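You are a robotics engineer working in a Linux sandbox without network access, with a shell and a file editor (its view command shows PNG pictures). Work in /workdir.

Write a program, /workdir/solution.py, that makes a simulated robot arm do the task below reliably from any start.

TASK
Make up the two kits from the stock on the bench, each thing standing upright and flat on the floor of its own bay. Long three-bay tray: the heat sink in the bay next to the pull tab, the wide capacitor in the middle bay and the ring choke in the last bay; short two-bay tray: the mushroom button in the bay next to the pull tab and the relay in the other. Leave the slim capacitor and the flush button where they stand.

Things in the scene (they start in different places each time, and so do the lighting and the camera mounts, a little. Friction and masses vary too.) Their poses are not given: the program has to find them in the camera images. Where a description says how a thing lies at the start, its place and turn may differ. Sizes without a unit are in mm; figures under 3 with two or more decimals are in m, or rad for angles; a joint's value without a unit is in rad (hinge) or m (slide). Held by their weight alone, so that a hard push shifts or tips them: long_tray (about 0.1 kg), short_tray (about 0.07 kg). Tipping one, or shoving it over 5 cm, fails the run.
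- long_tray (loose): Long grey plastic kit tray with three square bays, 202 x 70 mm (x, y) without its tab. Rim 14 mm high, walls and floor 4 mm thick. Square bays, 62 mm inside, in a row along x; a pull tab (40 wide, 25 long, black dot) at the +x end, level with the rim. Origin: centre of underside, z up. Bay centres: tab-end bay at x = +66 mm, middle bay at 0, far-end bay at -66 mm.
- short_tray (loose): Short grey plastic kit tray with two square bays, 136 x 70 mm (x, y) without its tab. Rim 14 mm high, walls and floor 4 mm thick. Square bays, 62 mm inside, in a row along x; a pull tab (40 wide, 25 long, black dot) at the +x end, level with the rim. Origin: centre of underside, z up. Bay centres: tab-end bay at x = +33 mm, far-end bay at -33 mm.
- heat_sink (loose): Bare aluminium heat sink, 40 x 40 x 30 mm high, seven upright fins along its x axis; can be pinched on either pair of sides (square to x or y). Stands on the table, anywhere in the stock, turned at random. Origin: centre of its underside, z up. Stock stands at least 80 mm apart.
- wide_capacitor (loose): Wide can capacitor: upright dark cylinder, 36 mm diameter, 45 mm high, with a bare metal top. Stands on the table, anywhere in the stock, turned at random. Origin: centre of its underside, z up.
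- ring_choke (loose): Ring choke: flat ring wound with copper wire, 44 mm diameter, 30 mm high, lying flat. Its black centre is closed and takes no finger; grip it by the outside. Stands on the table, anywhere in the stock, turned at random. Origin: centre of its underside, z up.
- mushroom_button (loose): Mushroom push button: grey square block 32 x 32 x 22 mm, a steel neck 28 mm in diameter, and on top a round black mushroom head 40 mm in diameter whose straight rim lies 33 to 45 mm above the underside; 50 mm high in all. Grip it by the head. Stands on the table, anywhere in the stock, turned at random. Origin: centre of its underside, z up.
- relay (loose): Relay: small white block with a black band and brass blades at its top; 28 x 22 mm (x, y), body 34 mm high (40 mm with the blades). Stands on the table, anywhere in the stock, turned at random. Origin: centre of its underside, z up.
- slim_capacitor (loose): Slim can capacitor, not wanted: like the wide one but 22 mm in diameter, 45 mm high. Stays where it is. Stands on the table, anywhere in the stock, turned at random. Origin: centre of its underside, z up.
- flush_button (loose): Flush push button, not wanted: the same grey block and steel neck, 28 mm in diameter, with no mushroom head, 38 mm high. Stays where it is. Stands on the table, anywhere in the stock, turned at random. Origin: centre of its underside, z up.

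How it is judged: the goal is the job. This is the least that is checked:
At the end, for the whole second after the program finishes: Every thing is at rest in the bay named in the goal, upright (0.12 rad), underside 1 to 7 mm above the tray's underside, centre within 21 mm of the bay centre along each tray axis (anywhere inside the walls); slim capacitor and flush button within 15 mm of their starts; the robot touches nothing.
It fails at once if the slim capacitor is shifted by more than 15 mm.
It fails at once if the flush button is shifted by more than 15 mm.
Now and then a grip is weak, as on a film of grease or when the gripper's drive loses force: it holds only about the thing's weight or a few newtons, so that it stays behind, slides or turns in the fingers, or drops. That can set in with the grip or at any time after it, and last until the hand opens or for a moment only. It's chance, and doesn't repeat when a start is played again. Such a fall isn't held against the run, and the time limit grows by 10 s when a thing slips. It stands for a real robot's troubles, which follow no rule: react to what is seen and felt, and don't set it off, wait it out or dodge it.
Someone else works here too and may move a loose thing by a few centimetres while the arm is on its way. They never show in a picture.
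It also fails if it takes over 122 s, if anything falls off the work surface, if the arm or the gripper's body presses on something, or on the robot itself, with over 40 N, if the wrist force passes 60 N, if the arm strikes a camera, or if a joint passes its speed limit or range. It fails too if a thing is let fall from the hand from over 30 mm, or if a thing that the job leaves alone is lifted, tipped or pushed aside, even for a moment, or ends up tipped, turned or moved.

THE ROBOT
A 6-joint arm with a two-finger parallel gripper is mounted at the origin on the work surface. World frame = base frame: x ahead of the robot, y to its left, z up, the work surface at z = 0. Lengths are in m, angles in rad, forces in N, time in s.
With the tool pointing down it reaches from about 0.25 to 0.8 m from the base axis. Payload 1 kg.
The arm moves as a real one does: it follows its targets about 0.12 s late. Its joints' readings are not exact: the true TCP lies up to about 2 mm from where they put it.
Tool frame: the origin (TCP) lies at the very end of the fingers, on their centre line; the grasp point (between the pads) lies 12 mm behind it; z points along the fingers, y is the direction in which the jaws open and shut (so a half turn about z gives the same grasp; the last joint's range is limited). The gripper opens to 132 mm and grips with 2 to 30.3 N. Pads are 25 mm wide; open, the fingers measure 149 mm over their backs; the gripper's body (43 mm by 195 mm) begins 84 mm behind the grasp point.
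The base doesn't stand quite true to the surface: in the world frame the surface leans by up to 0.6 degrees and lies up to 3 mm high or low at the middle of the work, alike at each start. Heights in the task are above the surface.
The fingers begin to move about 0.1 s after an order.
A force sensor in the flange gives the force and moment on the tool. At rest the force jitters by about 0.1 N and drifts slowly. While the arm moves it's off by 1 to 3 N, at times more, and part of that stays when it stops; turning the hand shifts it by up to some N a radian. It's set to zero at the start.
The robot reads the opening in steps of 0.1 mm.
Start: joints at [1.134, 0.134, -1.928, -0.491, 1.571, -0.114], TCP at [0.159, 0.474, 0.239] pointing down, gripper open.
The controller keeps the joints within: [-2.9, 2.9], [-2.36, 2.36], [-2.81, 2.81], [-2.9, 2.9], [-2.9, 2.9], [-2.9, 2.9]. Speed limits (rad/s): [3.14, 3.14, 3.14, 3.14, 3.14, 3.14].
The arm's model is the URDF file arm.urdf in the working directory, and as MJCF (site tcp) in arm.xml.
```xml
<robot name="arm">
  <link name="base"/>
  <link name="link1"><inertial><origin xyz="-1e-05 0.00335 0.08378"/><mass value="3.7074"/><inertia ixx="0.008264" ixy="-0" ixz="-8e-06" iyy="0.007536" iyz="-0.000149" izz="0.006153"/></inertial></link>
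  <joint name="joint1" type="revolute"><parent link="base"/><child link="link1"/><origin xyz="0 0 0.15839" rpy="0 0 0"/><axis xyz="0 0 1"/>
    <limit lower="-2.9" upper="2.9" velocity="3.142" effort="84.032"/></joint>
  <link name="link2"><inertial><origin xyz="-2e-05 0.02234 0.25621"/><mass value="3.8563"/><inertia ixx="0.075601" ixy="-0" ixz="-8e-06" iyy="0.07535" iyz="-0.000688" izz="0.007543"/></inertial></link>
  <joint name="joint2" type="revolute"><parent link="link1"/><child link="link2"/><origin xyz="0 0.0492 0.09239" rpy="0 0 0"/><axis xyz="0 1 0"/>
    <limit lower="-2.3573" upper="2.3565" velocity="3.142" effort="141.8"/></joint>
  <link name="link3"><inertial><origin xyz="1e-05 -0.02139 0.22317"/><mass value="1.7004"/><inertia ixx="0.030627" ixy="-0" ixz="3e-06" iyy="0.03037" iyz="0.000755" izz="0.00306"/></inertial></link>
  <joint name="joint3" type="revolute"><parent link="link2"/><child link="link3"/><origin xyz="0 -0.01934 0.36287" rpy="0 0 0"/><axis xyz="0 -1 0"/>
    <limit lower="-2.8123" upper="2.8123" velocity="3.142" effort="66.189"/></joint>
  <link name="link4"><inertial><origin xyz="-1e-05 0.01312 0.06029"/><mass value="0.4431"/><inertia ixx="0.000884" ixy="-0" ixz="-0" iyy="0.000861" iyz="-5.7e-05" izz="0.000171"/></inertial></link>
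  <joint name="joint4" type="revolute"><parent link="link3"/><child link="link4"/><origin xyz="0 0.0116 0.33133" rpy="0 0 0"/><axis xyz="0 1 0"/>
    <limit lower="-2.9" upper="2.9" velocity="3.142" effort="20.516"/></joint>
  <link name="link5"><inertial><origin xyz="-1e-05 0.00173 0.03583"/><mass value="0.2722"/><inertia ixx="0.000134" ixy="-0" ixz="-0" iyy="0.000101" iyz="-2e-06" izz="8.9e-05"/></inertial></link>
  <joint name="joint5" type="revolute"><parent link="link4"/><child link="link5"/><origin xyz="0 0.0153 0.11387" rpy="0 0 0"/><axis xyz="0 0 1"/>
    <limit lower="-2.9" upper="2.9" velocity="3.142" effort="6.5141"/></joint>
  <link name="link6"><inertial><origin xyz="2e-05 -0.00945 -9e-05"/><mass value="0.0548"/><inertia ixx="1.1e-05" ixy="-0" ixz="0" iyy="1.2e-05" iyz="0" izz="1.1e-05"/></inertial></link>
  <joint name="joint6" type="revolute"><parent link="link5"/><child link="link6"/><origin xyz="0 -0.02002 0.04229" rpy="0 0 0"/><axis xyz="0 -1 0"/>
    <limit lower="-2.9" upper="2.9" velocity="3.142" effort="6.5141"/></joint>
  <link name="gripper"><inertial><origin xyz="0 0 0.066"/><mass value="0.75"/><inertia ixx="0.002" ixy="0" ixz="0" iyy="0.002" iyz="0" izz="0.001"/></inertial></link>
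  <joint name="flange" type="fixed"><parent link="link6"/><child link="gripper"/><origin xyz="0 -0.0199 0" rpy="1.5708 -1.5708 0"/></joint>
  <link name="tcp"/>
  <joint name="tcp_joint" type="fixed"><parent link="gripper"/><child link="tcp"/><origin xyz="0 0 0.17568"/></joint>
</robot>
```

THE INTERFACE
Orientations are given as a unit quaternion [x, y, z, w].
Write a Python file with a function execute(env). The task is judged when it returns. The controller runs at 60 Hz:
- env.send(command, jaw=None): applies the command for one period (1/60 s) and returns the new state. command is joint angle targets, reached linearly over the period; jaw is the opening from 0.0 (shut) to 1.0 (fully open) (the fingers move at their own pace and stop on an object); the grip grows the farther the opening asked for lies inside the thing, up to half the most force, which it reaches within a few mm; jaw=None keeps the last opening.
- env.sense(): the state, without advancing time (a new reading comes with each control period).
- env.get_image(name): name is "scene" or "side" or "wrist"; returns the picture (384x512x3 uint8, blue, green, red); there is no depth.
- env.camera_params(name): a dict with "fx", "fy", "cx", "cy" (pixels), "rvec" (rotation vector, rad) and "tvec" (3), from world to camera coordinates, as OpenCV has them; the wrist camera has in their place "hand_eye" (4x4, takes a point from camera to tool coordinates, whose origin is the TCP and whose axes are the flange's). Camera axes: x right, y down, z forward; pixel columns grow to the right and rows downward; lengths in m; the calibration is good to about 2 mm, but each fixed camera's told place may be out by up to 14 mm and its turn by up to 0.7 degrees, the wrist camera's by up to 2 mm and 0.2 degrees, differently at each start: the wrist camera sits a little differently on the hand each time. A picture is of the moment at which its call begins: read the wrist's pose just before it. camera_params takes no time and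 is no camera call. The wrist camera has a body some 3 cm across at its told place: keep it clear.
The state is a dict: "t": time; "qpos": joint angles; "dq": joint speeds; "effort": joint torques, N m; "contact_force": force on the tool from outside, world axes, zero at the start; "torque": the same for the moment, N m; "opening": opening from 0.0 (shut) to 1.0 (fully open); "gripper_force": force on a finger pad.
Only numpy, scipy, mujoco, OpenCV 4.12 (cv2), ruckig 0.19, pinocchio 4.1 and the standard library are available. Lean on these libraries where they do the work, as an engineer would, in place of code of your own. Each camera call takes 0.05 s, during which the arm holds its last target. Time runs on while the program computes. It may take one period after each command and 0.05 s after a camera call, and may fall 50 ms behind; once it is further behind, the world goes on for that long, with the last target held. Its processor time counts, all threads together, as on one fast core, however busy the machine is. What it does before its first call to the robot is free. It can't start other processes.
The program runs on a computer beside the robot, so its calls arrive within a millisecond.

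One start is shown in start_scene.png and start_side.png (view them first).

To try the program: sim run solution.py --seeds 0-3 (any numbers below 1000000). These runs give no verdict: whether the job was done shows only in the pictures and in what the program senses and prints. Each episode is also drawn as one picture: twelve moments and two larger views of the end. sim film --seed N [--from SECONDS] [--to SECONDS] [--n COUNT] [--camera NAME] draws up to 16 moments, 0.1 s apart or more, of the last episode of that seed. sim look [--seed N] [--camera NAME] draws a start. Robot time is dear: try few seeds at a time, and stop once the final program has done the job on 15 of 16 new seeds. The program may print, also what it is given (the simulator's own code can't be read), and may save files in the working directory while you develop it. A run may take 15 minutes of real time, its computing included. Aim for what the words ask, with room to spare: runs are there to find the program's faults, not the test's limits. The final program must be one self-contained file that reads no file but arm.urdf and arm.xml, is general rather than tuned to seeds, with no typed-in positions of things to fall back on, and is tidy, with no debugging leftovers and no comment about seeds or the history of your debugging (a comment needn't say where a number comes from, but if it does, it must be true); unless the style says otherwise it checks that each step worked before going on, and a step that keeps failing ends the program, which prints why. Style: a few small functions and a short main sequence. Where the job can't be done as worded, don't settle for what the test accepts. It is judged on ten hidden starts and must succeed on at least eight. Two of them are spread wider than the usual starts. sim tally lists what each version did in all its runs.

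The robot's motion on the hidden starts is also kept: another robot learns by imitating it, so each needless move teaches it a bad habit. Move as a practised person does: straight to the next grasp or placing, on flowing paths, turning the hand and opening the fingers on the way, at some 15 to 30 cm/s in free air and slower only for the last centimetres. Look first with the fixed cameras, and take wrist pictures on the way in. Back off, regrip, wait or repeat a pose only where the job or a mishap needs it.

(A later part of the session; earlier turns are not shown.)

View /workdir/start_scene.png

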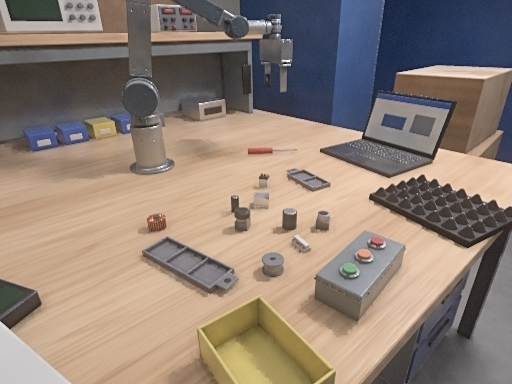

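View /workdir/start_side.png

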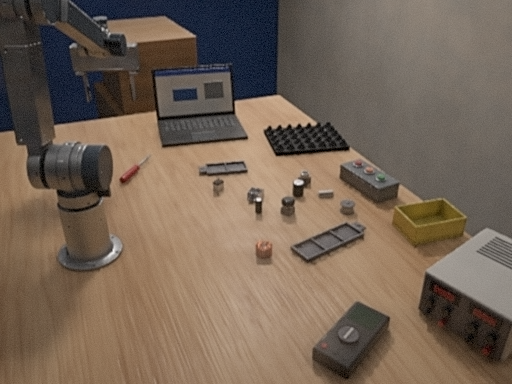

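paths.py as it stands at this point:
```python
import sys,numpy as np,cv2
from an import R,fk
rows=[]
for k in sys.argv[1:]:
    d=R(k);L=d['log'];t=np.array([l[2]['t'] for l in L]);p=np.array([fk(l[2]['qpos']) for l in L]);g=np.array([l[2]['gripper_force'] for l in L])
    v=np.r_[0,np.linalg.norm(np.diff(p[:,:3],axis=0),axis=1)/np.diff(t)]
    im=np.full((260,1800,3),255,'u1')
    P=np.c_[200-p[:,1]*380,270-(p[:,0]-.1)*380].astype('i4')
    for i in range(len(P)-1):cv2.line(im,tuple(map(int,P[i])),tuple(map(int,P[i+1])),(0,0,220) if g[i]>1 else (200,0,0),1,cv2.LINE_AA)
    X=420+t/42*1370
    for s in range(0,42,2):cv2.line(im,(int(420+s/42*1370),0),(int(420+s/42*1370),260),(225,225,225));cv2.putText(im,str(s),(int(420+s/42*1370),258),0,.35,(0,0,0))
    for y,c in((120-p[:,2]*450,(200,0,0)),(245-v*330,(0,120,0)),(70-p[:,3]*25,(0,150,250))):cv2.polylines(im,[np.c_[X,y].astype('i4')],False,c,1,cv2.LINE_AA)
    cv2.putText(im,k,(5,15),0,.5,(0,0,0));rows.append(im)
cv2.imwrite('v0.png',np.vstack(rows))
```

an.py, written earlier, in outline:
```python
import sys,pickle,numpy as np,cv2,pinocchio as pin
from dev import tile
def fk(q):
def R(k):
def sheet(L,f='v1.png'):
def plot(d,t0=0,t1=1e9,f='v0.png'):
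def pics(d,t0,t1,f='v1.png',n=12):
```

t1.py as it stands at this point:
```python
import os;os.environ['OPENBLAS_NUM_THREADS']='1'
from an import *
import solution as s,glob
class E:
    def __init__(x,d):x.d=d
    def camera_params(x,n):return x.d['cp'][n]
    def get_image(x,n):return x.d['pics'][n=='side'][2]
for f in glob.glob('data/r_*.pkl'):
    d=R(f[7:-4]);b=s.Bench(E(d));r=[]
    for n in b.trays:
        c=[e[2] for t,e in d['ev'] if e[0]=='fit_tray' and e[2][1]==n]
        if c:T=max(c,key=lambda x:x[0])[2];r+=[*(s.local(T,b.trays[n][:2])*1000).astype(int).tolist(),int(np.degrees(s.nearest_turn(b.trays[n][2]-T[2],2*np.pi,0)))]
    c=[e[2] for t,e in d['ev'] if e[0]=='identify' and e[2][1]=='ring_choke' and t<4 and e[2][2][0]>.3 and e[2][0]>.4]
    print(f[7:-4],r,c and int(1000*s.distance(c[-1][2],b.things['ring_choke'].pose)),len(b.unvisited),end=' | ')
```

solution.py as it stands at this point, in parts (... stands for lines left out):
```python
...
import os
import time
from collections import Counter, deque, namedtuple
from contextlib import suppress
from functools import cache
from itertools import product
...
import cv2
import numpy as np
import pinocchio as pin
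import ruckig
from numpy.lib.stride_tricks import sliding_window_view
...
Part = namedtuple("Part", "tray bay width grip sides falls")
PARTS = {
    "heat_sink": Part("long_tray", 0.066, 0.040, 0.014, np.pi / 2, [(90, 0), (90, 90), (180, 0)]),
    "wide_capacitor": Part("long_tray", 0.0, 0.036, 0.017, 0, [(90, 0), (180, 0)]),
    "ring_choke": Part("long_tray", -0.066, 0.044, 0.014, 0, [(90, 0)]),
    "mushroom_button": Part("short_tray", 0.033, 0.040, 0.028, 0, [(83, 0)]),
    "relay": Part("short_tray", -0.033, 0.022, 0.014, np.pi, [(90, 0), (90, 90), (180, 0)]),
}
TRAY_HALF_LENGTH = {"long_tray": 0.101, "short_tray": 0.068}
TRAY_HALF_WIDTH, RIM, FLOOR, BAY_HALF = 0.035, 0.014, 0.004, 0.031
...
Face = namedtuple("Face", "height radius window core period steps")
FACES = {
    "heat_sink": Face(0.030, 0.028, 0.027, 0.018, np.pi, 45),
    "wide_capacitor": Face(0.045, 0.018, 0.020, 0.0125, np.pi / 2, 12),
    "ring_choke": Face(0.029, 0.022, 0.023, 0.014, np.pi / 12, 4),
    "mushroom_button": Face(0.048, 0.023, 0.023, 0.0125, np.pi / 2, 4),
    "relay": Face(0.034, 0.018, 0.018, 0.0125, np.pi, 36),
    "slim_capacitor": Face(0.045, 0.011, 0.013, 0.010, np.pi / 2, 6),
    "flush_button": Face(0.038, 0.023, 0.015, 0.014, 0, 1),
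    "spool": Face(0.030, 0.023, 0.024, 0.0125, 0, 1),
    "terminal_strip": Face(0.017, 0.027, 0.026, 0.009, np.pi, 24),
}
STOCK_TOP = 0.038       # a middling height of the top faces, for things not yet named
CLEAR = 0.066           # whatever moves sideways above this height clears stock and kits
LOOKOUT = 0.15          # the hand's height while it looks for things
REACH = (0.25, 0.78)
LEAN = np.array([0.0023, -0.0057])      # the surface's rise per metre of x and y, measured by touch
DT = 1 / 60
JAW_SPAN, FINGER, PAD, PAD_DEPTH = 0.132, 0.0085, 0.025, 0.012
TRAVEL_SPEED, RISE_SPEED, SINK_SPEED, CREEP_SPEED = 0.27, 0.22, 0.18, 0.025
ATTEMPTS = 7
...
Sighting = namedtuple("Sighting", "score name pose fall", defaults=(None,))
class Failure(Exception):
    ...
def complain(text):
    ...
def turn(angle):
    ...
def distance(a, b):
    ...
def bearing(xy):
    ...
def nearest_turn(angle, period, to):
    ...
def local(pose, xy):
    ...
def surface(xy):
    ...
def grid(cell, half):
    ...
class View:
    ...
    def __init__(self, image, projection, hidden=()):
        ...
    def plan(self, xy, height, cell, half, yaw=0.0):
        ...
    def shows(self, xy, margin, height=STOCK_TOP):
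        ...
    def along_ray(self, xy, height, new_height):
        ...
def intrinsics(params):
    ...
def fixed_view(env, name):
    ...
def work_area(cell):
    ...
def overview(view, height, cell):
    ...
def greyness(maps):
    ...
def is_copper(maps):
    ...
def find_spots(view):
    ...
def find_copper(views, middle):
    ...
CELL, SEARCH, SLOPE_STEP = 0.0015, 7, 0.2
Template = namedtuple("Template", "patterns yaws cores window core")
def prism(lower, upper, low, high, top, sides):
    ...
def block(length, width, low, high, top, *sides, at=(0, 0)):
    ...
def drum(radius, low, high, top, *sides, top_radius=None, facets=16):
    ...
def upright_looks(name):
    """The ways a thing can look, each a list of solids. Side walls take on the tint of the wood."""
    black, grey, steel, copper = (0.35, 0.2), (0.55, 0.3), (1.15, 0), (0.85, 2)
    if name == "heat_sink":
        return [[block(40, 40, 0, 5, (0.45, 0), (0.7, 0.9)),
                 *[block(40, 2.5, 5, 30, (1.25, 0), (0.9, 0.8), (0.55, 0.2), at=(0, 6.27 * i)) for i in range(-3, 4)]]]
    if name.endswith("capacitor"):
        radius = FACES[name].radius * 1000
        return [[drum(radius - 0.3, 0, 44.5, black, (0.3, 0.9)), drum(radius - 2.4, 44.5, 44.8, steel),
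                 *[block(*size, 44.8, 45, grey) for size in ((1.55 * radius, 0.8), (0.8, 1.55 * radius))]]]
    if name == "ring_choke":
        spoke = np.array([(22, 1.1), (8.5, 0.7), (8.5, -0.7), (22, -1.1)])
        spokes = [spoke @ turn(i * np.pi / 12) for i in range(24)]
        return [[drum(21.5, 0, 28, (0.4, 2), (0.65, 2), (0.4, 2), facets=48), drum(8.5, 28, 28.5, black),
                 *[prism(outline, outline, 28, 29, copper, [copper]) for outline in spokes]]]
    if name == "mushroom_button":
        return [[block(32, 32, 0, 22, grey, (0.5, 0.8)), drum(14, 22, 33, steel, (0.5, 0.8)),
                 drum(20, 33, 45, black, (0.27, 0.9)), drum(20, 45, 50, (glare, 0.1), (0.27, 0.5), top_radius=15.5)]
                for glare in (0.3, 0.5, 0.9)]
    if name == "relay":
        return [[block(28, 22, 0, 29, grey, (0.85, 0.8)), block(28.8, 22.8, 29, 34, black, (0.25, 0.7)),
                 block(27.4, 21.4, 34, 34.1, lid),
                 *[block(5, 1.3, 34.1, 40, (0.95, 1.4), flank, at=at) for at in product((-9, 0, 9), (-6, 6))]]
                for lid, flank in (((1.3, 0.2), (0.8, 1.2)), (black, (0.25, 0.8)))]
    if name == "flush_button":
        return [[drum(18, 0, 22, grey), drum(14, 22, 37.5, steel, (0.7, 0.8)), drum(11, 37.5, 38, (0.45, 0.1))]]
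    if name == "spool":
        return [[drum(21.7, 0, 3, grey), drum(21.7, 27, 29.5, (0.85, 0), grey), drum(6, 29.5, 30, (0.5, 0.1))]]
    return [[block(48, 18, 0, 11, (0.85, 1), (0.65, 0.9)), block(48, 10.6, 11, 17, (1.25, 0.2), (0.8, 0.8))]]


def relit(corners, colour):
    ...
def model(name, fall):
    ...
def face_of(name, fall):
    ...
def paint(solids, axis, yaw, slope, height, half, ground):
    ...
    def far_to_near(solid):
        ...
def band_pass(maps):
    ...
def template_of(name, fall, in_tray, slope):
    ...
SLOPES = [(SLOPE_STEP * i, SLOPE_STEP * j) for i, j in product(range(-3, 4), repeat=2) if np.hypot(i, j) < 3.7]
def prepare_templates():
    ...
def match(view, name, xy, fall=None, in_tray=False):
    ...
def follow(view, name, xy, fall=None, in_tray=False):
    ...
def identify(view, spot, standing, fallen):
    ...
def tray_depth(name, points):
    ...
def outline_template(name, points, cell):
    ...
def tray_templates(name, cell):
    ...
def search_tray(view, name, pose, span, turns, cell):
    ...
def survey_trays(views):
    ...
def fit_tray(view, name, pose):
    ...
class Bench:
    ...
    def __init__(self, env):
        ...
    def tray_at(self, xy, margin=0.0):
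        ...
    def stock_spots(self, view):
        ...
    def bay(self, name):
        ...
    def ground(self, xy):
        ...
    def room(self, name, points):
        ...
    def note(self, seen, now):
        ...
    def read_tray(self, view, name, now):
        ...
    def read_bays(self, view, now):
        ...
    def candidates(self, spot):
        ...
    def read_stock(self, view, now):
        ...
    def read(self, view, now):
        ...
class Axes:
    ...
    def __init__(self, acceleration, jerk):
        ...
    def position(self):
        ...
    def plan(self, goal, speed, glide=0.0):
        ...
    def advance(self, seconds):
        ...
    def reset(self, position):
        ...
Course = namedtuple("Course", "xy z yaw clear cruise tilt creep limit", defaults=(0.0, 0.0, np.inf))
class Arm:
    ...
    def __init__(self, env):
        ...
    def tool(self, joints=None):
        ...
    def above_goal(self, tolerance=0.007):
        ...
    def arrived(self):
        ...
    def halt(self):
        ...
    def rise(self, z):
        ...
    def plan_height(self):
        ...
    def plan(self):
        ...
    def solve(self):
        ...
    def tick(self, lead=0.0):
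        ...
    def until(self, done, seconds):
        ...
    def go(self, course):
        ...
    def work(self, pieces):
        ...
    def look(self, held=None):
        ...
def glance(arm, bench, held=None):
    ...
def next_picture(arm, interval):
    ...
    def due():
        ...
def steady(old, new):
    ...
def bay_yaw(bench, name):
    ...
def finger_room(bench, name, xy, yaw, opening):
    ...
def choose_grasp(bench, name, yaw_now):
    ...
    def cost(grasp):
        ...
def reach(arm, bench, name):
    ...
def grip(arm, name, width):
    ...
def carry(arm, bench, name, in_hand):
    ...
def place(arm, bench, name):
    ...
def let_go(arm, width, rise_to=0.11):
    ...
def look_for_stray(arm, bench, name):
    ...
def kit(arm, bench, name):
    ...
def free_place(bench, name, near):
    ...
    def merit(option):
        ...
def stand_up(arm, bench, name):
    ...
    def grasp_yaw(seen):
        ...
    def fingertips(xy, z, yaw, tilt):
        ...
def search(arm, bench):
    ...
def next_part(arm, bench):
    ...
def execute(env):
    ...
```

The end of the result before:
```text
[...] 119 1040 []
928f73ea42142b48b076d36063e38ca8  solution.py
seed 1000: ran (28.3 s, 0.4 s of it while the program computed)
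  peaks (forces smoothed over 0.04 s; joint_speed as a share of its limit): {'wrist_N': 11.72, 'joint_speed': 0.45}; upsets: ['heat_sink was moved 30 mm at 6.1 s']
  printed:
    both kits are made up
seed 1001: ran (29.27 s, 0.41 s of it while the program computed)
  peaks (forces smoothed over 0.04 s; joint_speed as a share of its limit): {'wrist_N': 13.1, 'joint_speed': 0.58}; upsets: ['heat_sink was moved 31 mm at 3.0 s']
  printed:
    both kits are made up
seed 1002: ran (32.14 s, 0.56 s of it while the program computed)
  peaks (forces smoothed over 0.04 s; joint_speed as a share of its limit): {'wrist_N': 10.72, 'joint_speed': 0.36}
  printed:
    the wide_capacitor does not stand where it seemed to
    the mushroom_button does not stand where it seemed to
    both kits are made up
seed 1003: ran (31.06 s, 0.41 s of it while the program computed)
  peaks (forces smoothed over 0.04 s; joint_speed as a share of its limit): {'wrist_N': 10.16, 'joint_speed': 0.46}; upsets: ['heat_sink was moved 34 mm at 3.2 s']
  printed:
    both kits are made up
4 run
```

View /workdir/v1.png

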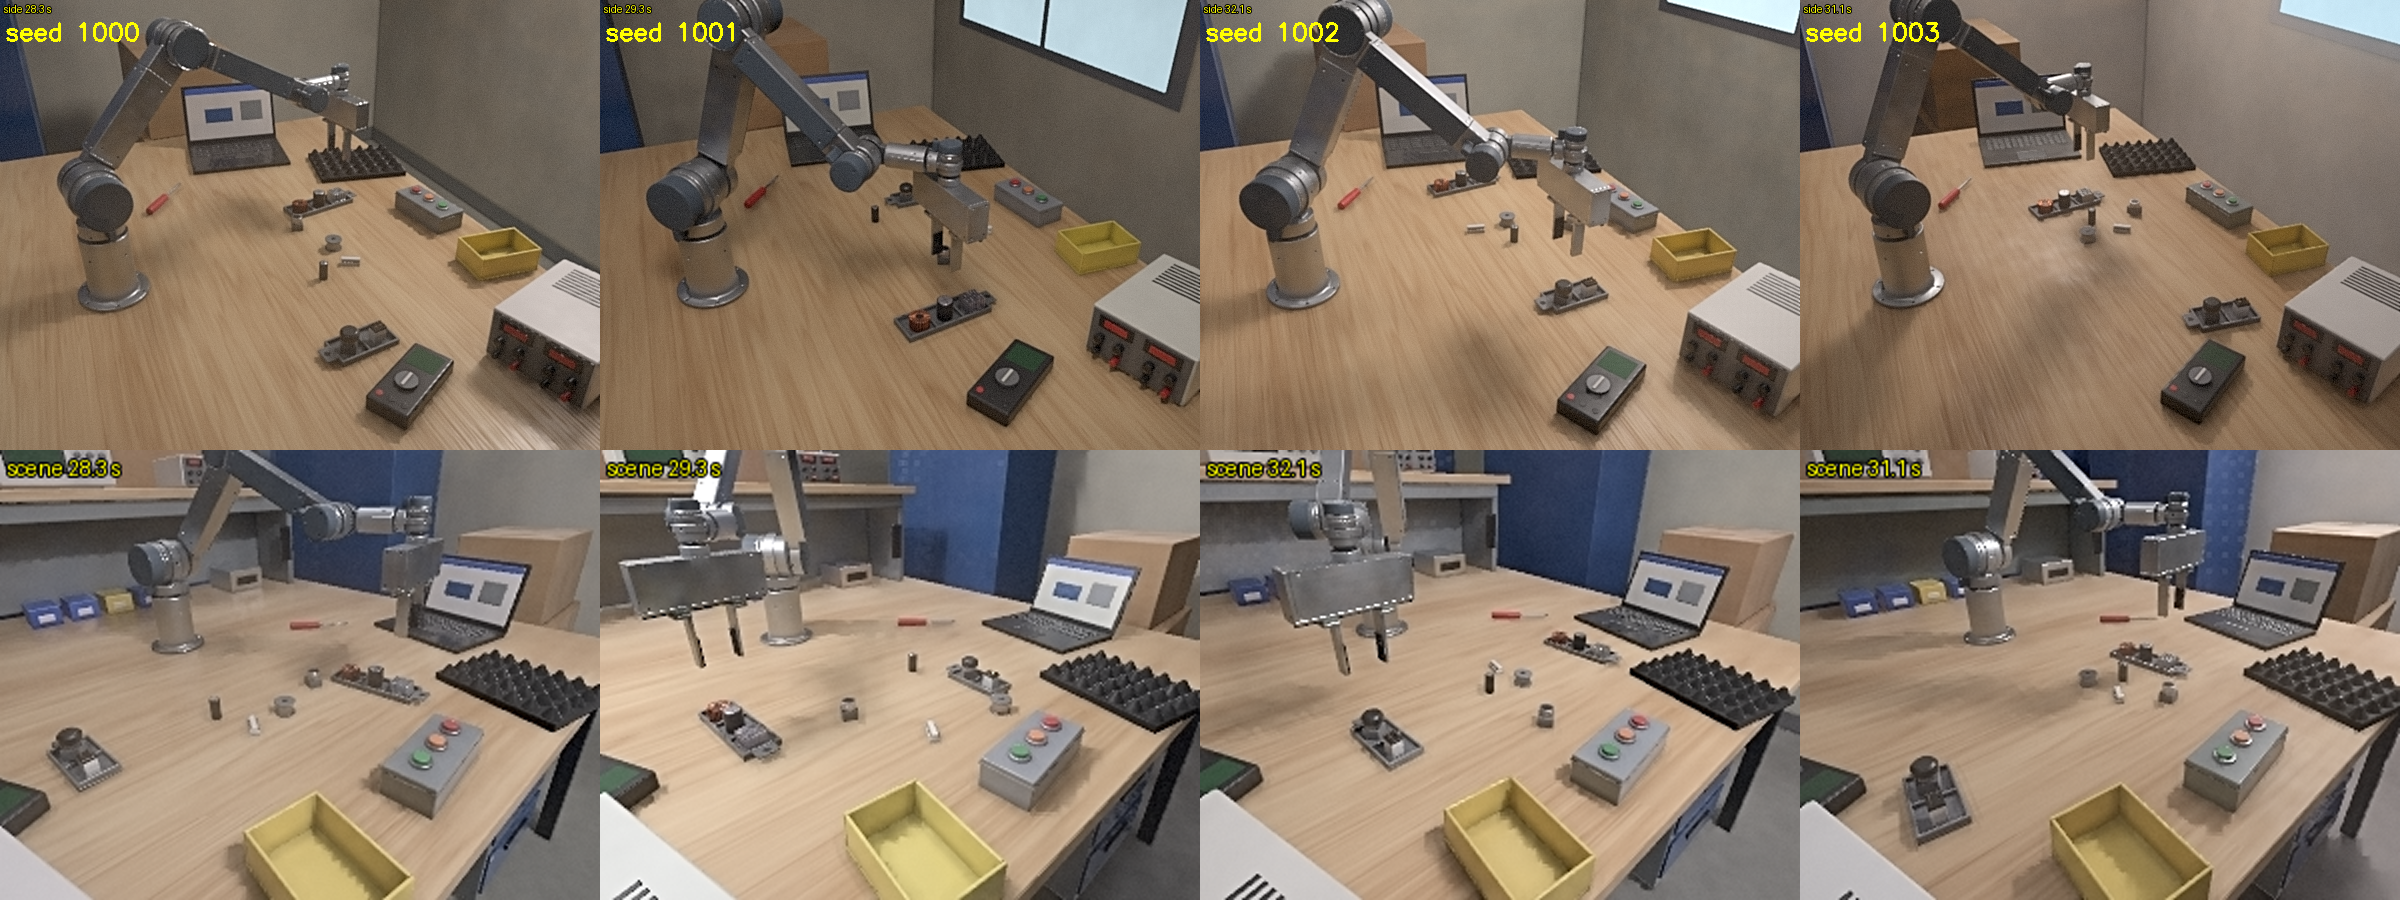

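```bash
cd /workdir && sim run dbg.py --seeds 1002 | grep -v drawn | tee out.txt; k=$(awk '$1=="log"{print $2}' out.txt); python3 paths.py $k; python3 an.py $k | grep -n "wide\|mush\|search" | cut -c1-220; python3 paths.py $k
```

View /workdir/v0.png

```text
seed 1002: ran (34.18 s, 1.13 s of it while the program computed)
  peaks (forces smoothed over 0.04 s; joint_speed as a share of its limit): {'wrist_N': 10.95, 'joint_speed': 0.34}
  printed:
    32.41 both kits are made up
    log 97491 ring:-1.0 wide:0.4 rela:1.5 heat:-0.0 mush:1.1
1 run
10:2.59 mushr:0.65(599,12,68) 
11:2.61 mushr:0.62(466,-59,45) 
15:3.08 mushr:0.64(599,11,45) 
17:3.11 mushr:0.59(466,-60,0) 
24:3.44 mushr:0.67(599,8,45) 
25:3.46 mushr:0.55(469,-62,68) 
33:3.77 wide_:0.80(595,11,68) 
45:5.46 mushr:0.68(597,13,0) 
46:5.53 mushr:0.20(558,82,45) 
50:5.99 mushr:0.63(596,19,23) slim_:0.18(560,106,60) 
63:9.46 spool:0.61(547,92,0) mushr:0.64(598,13,45) 
67:9.81 wide_:0.71(598,10,68) mushr:0.20(560,89,68) 
70:10.16 spool:0.56(545,94,0) wide_:0.75(597,11,68) 
75:10.51 wide_:0.75(597,11,68) 
79:10.62 wide_:0.71(597,11,68) slim_:0.19(569,81,60) 
81:10.71 relay:0.63(646,-56,175) ['reach', ['wide_capacitor'], True] 
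82:10.96 ['grip', ['wide_capacitor', 0.036], True] 
92:13.66 ['carry', ['wide_capacitor', np.float64(-0.0006133911017715229)], np.float64(0.00036446998195005867)] ['touch', 'wide_capacitor', True, np.float64(0.00036446998195005867)] 
94:14.32 B-wide_:0.63(504,359,68) 
139:24.68 B-heat_:0.46(571,365,96) ['search', [], None] 
141:25.06 slim_:0.13(691,352,75) ['search', [], None] 
143:25.14 flush:0.17(690,364,0) ['search', [], None] 
145:25.52 mushr:0.16(700,366,255)[83, 0] ['search', [], None] 
149:26.00 mushr:0.15(668,359,353)[83, 0] ['search', [], None] 
151:26.29 spool:0.73(546,93,0) ['search', [], None] 
153:26.68 spool:0.64(546,92,0) mushr:0.25(467,-62,0) 
155:26.71 slim_:0.62(527,4,75) mushr:0.08(689,24,23) ['search', [], None] 
156:26.99 spool:0.68(543,95,0) mushr:0.34(464,-60,23) termi:0.69(450,89,165) slim_:0.47(525,5,75) ['search', [], None] 
157:27.38 spool:0.68(543,93,0) slim_:0.65(525,4,75) mushr:0.11(464,-62,225)[83, 0] 
158:27.49 termi:0.15(454,84,165) ['search', [], None] 
160:27.88 mushr:0.14(496,-39,188)[83, 0] ['search', [], None] 
161:28.14 spool:0.78(542,93,0) mushr:0.55(463,-61,45) 
162:28.21 termi:0.59(448,89,165) slim_:0.59(523,4,75) ['search', [], None] 
163:28.49 spool:0.60(543,94,0) mushr:0.50(465,-59,45) termi:0.55(451,90,165) slim_:0.67(527,7,75) 
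164:28.84 mushr:0.50(465,-59,0) slim_:0.18(541,71,60) slim_:0.71(526,6,75) termi:0.45(453,88,165) 
165:29.12 mushr:0.55(465,-59,68) slim_:0.71(526,7,75) ['reach', ['mushroom_button'], True] 
166:29.43 ['grip', ['mushroom_button', 0.04], True] 
172:31.49 ['carry', ['mushroom_button', np.float64(-0.00022559615385682818)], np.float64(0.0010695713337613433)] ['touch', 'mushroom_button', True, np.float64(0.0010695713337613433)] 
174:32.06 B-mushr:0.44(522,-269,0) ['search', [], None]
```

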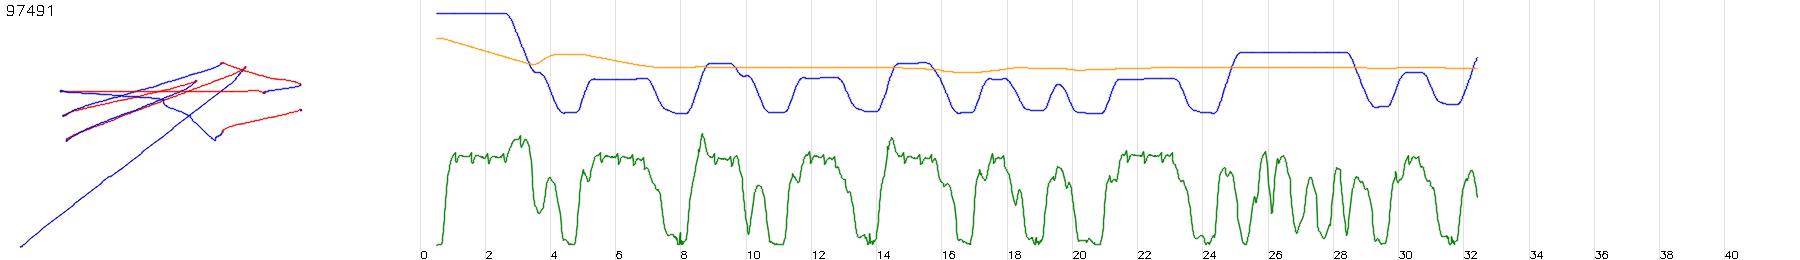

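```bash
cd /workdir && python3 -c "
from an import *
sheet([(97491,[2.55,3.0,3.4,3.7,5.4,5.95,9.4,9.8,26.65,26.99,27.35,28.1])])"; cat bench.py | head -50
```

View /workdir/v1.png

```text
import sys,pickle,importlib,numpy as np,os
os.environ['OPENBLAS_NUM_THREADS']='1'
def run(subs,verbose=False):
    src=open('solution.py').read()
    for a,b in subs:
        assert a in src,a
        src=src.replace(a,b)
    G={};exec(src,G);out=[];F=G['FACES']
    for k,(im,P,h,items) in enumerate(pickle.load(open('bench.pkl','rb'))):
        v=G['View'](im,P,h)
        for n,xy,base in items:
            r={m:G['follow'](v,m,v.along_ray(xy,F[n].height if n else .014,F[m].height) if n else xy,None,bool(base)) for m in (G['PARTS'] if base else F)}
            out.append((n,base,{m:x.score for m,x in r.items()},np.hypot(*(r[n].pose[:2]-xy))*1000 if n else 0,k))
    txt=str(subs)+'\n'
    for base in(0,.004):
        for n in (G['PARTS'] if base else F):
            pos=[o for o in out if o[0]==n and o[1]==base]
            neg=[o for o in out if o[0]!=n and o[1]==base and (base or max(o[2],key=o[2].get)==n)]
            q=lambda a,p:np.percentile(a or [0],p).round(2)
            txt+=f"{'bay' if base else '   '} {n[:8]:8} n={len(pos):3} pos {q([o[2][n] for o in pos],[2,10,50])} margin {q([o[2][n]-max(x for m,x in o[2].items() if m!=n) for o in pos],[2,10,50])} neg {len(neg)} {q([o[2][n] for o in neg],[90,100])} err {q([o[3] for o in pos],[50,95])}\n"
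    return (txt,out) if verbose else txt
def many(L):
    from multiprocessing import Pool
    with Pool(4) as p:
        for t in p.map(run,L):print(t)
```

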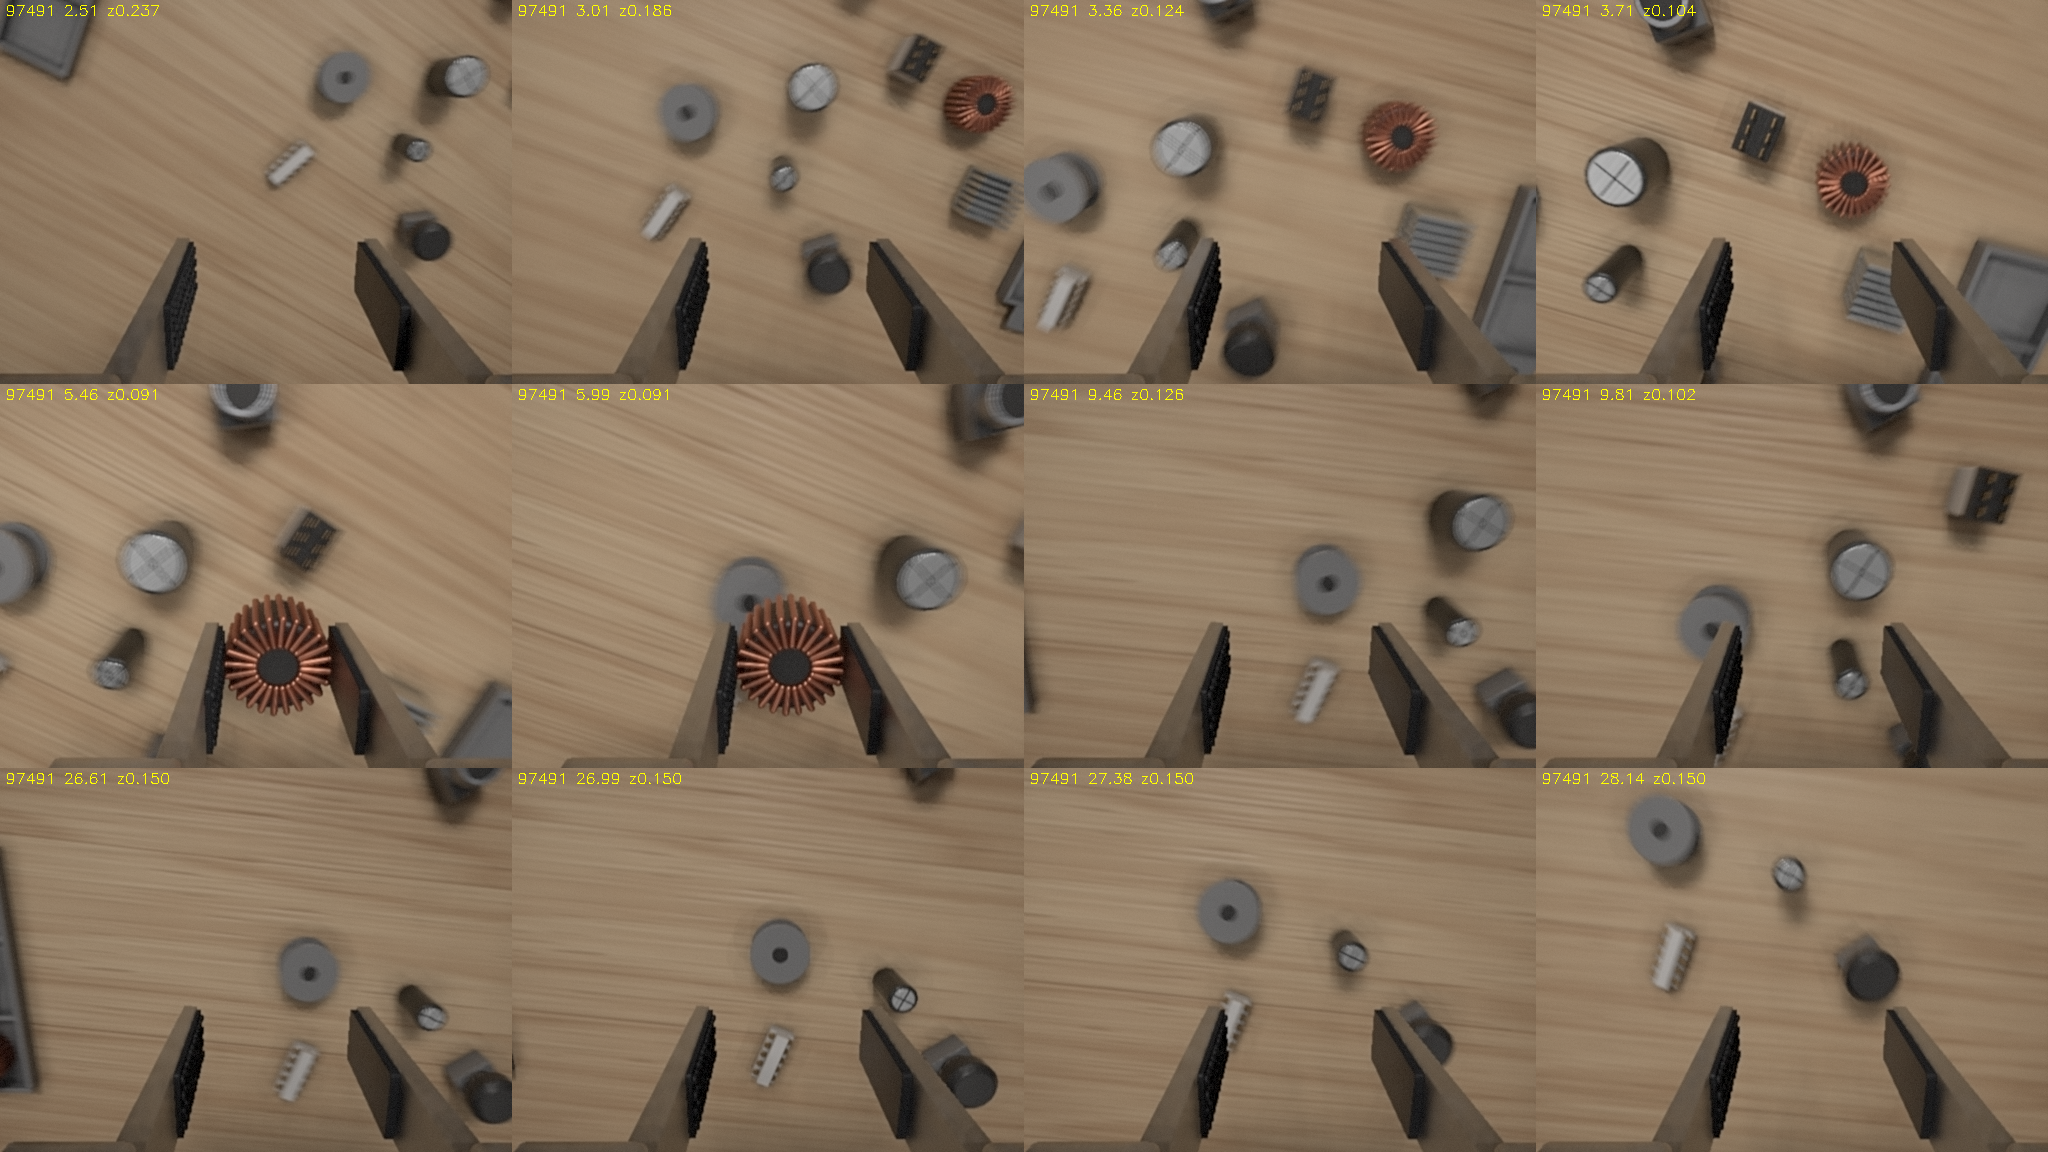

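```bash
cd /workdir && cat > conf.py <<'E'
import glob,os,pickle,numpy as np,collections
from an import R,fk
G={};exec(open('solution.py').read(),G)
W=collections.defaultdict(list);items=[]
for f in sorted(glob.glob('data/r_*.pkl'),key=os.path.getmtime)[-40:]:
    k=f[7:-4];d=R(k);T=np.array([l[2]['t'] for l in d['log']]);seen=set()
    for t,e in d['ev']:
        if e[0]=='grip' and e[2]:
            n=e[1][0];l=d['log'][np.searchsorted(T,t)];W[n].append((l[2]['opening']*.132-e[1][1])*1000)
            if n in('wide_capacitor','mushroom_button') and n not in seen:
                seen.add(n);xy=fk(l[2]['qpos'])[:2]
                for p in d['pics']:
                    if p[0]=='wrist' and p[1]['t']<t and len(p)>3:
                        v=G['View'](p[2],p[3],p[4])
                        if v.shows(xy,.022,.046):items.append((k,p[1]['t'],n,xy,p[2],p[3],p[4]))
for n,w in W.items():print(n,len(w),np.percentile(w,[0,5,50,95,100]).round(1))
pickle.dump(items,open('conf.pkl','wb'));print(len(items))
E
python3 conf.py; cat > conf2.py <<'E'
import pickle,numpy as np
I=pickle.load(open('conf.pkl','rb'))
def run(subs):
    src=open('solution.py').read()
    for a,b in subs:
        assert a in src,a
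        src=src.replace(a,b)
    G={};exec(src,G);o={'wide_capacitor':[],'mushroom_button':[]};bad=[]
    for k,t,n,xy,im,P,h in I:
        v=G['View'](im,P,h);s={m:G['follow'](v,m,xy).score for m in o}
        m=s[n]-min(x for q,x in s.items() if q!=n);o[n].append((s[n],m))
        if m<0 and max(s.values())>.43:bad.append((k,round(t,1),n[:4],round(m,2)))
    return str(subs)+''.join('\n %s n=%d score %s margin %s'%(n,len(a),np.percentile(np.array(a)[:,0],[2,10,50]).round(2),np.percentile(np.array(a)[:,1],[0,2,10,50]).round(2)) for n,a in o.items())+'\n '+str(bad)
if __name__=='__main__':
    from multiprocessing import Pool
    cap="""                 *[block(*size, 44.8, 45, grey) for size in ((1.55 * radius, 0.8), (0.8, 1.55 * radius))]]]"""
    L=[[],[("(0.3, 0.5, 0.9)","(0.3, 0.5, 0.7)")],[("(0.3, 0.5, 0.9)","(0.3, 0.5)")],
       [(cap,cap.replace('grey','cross')[:-1]+" for cross in (grey, (0.9, 0.1))]")],
       [(cap,cap.replace('grey','cross')[:-1]+" for cross in (grey, (1.0, 0.05))]")],
       [(cap,cap.replace('grey','cross')[:-1]+" for cross in (grey, (0.9, 0.1))]"),("(0.3, 0.5, 0.9)","(0.3, 0.5, 0.7)")]]
    with Pool(4) as p:
        for t in p.map(run,L):print(t)
E
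python3 conf2.py
```

```text
Traceback (most recent call last):
  File "/workdir/conf.py", line 9, in <module>
    n=e[1][0];l=d['log'][np.searchsorted(T,t)];W[n].append((l[2]['opening']*.132-e[1][1])*1000)
                                                                                 ~~~~^^^
IndexError: list index out of range
Traceback (most recent call last):
  File "/workdir/conf2.py", line 2, in <module>
    I=pickle.load(open('conf.pkl','rb'))
                  ~~~~^^^^^^^^^^^^^^^^^
FileNotFoundError: [Errno 2] No such file or directory: 'conf.pkl'
```

```bash
cd /workdir && sed -i "s/if e\[0\]=='grip' and e\[2\]:/if e[0]=='grip' and e[2] and len(e[1])>1:/" conf.py && python3 conf.py && python3 conf2.py
```

```text
ring_choke 35 [-0.3 -0.3 -0.3 -0.3 -0.3]
mushroom_button 38 [-0.7 -0.7 -0.7 -0.6 -0.5]
relay 42 [-0.9 -0.6 -0.1  0.2  2.8]
wide_capacitor 38 [-0.3 -0.3 -0.3 -0.3  0.2]
heat_sink 32 [-0.  -0.  -0.   0.2  0.2]
401
[]
 wide_capacitor n=186 score [0.53 0.63 0.72] margin [-0.04 -0.01  0.06  0.19]
 mushroom_button n=215 score [0.45 0.51 0.59] margin [0.02 0.06 0.1  0.2 ]
 [('29381', 39.8, 'wide', np.float64(-0.02)), ('48681', 12.8, 'wide', np.float64(-0.01)), ('97491', 2.5, 'wide', np.float64(-0.02)), ('97491', 3.4, 'wide', np.float64(-0.04)), ('97491', 5.5, 'wide', np.float64(-0.01)), ('97491', 9.5, 'wide', np.float64(-0.0))]
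[('(0.3, 0.5, 0.9)', '(0.3, 0.5, 0.7)')]
 wide_capacitor n=186 score [0.53 0.63 0.72] margin [-0.03  0.01  0.08  0.2 ]
 mushroom_button n=215 score [0.45 0.51 0.59] margin [-0.03  0.06  0.1   0.2 ]
 [('31518', 8.9, 'mush', np.float64(-0.03)), ('97491', 2.5, 'wide', np.float64(-0.01)), ('97491', 3.4, 'wide', np.float64(-0.03)), ('97491', 9.5, 'wide', np.float64(-0.0))]
[('(0.3, 0.5, 0.9)', '(0.3, 0.5)')]
 wide_capacitor n=186 score [0.53 0.63 0.72] margin [0.03 0.06 0.15 0.27]
 mushroom_button n=215 score [0.45 0.51 0.59] margin [-0.04  0.04  0.1   0.2 ]
 [('29761', 8.6, 'mush', np.float64(-0.04))]
[('                 *[block(*size, 44.8, 45, grey) for size in ((1.55 * radius, 0.8), (0.8, 1.55 * radius))]]]', '                 *[block(*size, 44.8, 45, cross) for size in ((1.55 * radius, 0.8), (0.8, 1.55 * radius))]] for cross in (grey, (0.9, 0.1))]')]
 wide_capacitor n=186 score [0.53 0.65 0.75] margin [0.08 0.09 0.12 0.2 ]
 mushroom_button n=215 score [0.45 0.51 0.59] margin [-0.1  -0.05  0.02  0.14]
 [('46195', 14.0, 'mush', np.float64(-0.02)), ('46195', 14.1, 'mush', np.float64(-0.03)), ('46195', 14.8, 'mush', np.float64(-0.04)), ('31518', 8.6, 'mush', np.float64(-0.0)), ('31518', 8.9, 'mush', np.float64(-0.09)), ('29761', 7.2, 'mush', np.float64(-0.07)), ('29761', 7.6, 'mush', np.float64(-0.06)), ('29761', 8.6, 'mush', np.float64(-0.1)), ('29761', 8.9, 'mush', np.float64(-0.03)), ('63348', 15.4, 'mush', np.float64(-0.03)), ('59367', 22.6, 'mush', np.float64(-0.06)), ('59367', 22.7, 'mush', np.float64(-0.01)), ('48681', 8.0, 'mush', np.float64(-0.03)), ('48681', 8.5, 'mush', np.float64(-0.0)), ('48543', 15.5, 'mush', np.float64(-0.03)), ('48543', 15.6, 'mush', np.float64(-0.02))]
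[('                 *[block(*size, 44.8, 45, grey) for size in ((1.55 * radius, 0.8), (0.8, 1.55 * radius))]]]', '                 *[block(*size, 44.8, 45, cross) for size in ((1.55 * radius, 0.8), (0.8, 1.55 * radius))]] for cross in (grey, (1.0, 0.05))]')]
 wide_capacitor n=186 score [0.52 0.65 0.74] margin [0.07 0.09 0.11 0.19]
 mushroom_button n=215 score [0.45 0.51 0.59] margin [-0.13 -0.07 -0.    0.13]
 [('46195', 14.0, 'mush', np.float64(-0.04)), ('46195', 14.1, 'mush', np.float64(-0.05)), ('46195', 14.8, 'mush', np.float64(-0.06)), ('31518', 8.6, 'mush', np.float64(-0.02)), ('31518', 8.9, 'mush', np.float64(-0.11)), ('58033', 7.9, 'mush', np.float64(-0.01)), ('29761', 7.2, 'mush', np.float64(-0.1)), ('29761', 7.6, 'mush', np.float64(-0.1)), ('29761', 8.6, 'mush', np.float64(-0.13)), ('29761', 8.9, 'mush', np.float64(-0.06)), ('63348', 15.4, 'mush', np.float64(-0.04)), ('59367', 21.5, 'mush', np.float64(-0.01)), ('59367', 21.9, 'mush', np.float64(-0.02)), ('59367', 22.2, 'mush', np.float64(-0.01)), ('59367', 22.6, 'mush', np.float64(-0.08)), ('59367', 22.7, 'mush', np.float64(-0.03)), ('48681', 8.0, 'mush', np.float64(-0.05)), ('48681', 8.5, 'mush', np.float64(-0.03)), ('92778', 8.3, 'mush', np.float64(-0.01)), ('48543', 14.8, 'mush', np.float64(-0.01)), ('48543', 15.1, 'mush', np.float64(-0.0)), ('48543', 15.5, 'mush', np.float64(-0.05)), ('48543', 15.6, 'mush', np.float64(-0.05))]
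[('                 *[block(*size, 44.8, 45, grey) for size in ((1.55 * radius, 0.8), (0.8, 1.55 * radius))]]]', '                 *[block(*size, 44.8, 45, cross) for size in ((1.55 * radius, 0.8), (0.8, 1.55 * radius))]] for cross in (grey, (0.9, 0.1))]'), ('(0.3, 0.5, 0.9)', '(0.3, 0.5, 0.7)')]
 wide_capacitor n=186 score [0.53 0.65 0.75] margin [0.08 0.1  0.14 0.22]
 mushroom_button n=215 score [0.45 0.51 0.59] margin [-0.14 -0.05  0.02  0.14]
 [('46195', 14.0, 'mush', np.float64(-0.02)), ('46195', 14.1, 'mush', np.float64(-0.03)), ('46195', 14.8, 'mush', np.float64(-0.04)), ('31518', 8.6, 'mush', np.float64(-0.0)), ('31518', 8.9, 'mush', np.float64(-0.14)), ('29761', 7.2, 'mush', np.float64(-0.06)), ('29761', 7.6, 'mush', np.float64(-0.08)), ('29761', 8.6, 'mush', np.float64(-0.11)), ('29761', 8.9, 'mush', np.float64(-0.03)), ('63348', 15.4, 'mush', np.float64(-0.03)), ('59367', 22.6, 'mush', np.float64(-0.06)), ('59367', 22.7, 'mush', np.float64(-0.01)), ('48681', 8.0, 'mush', np.float64(-0.03)), ('48681', 8.5, 'mush', np.float64(-0.0)), ('48543', 15.5, 'mush', np.float64(-0.03)), ('48543', 15.6, 'mush', np.float64(-0.02))]
```

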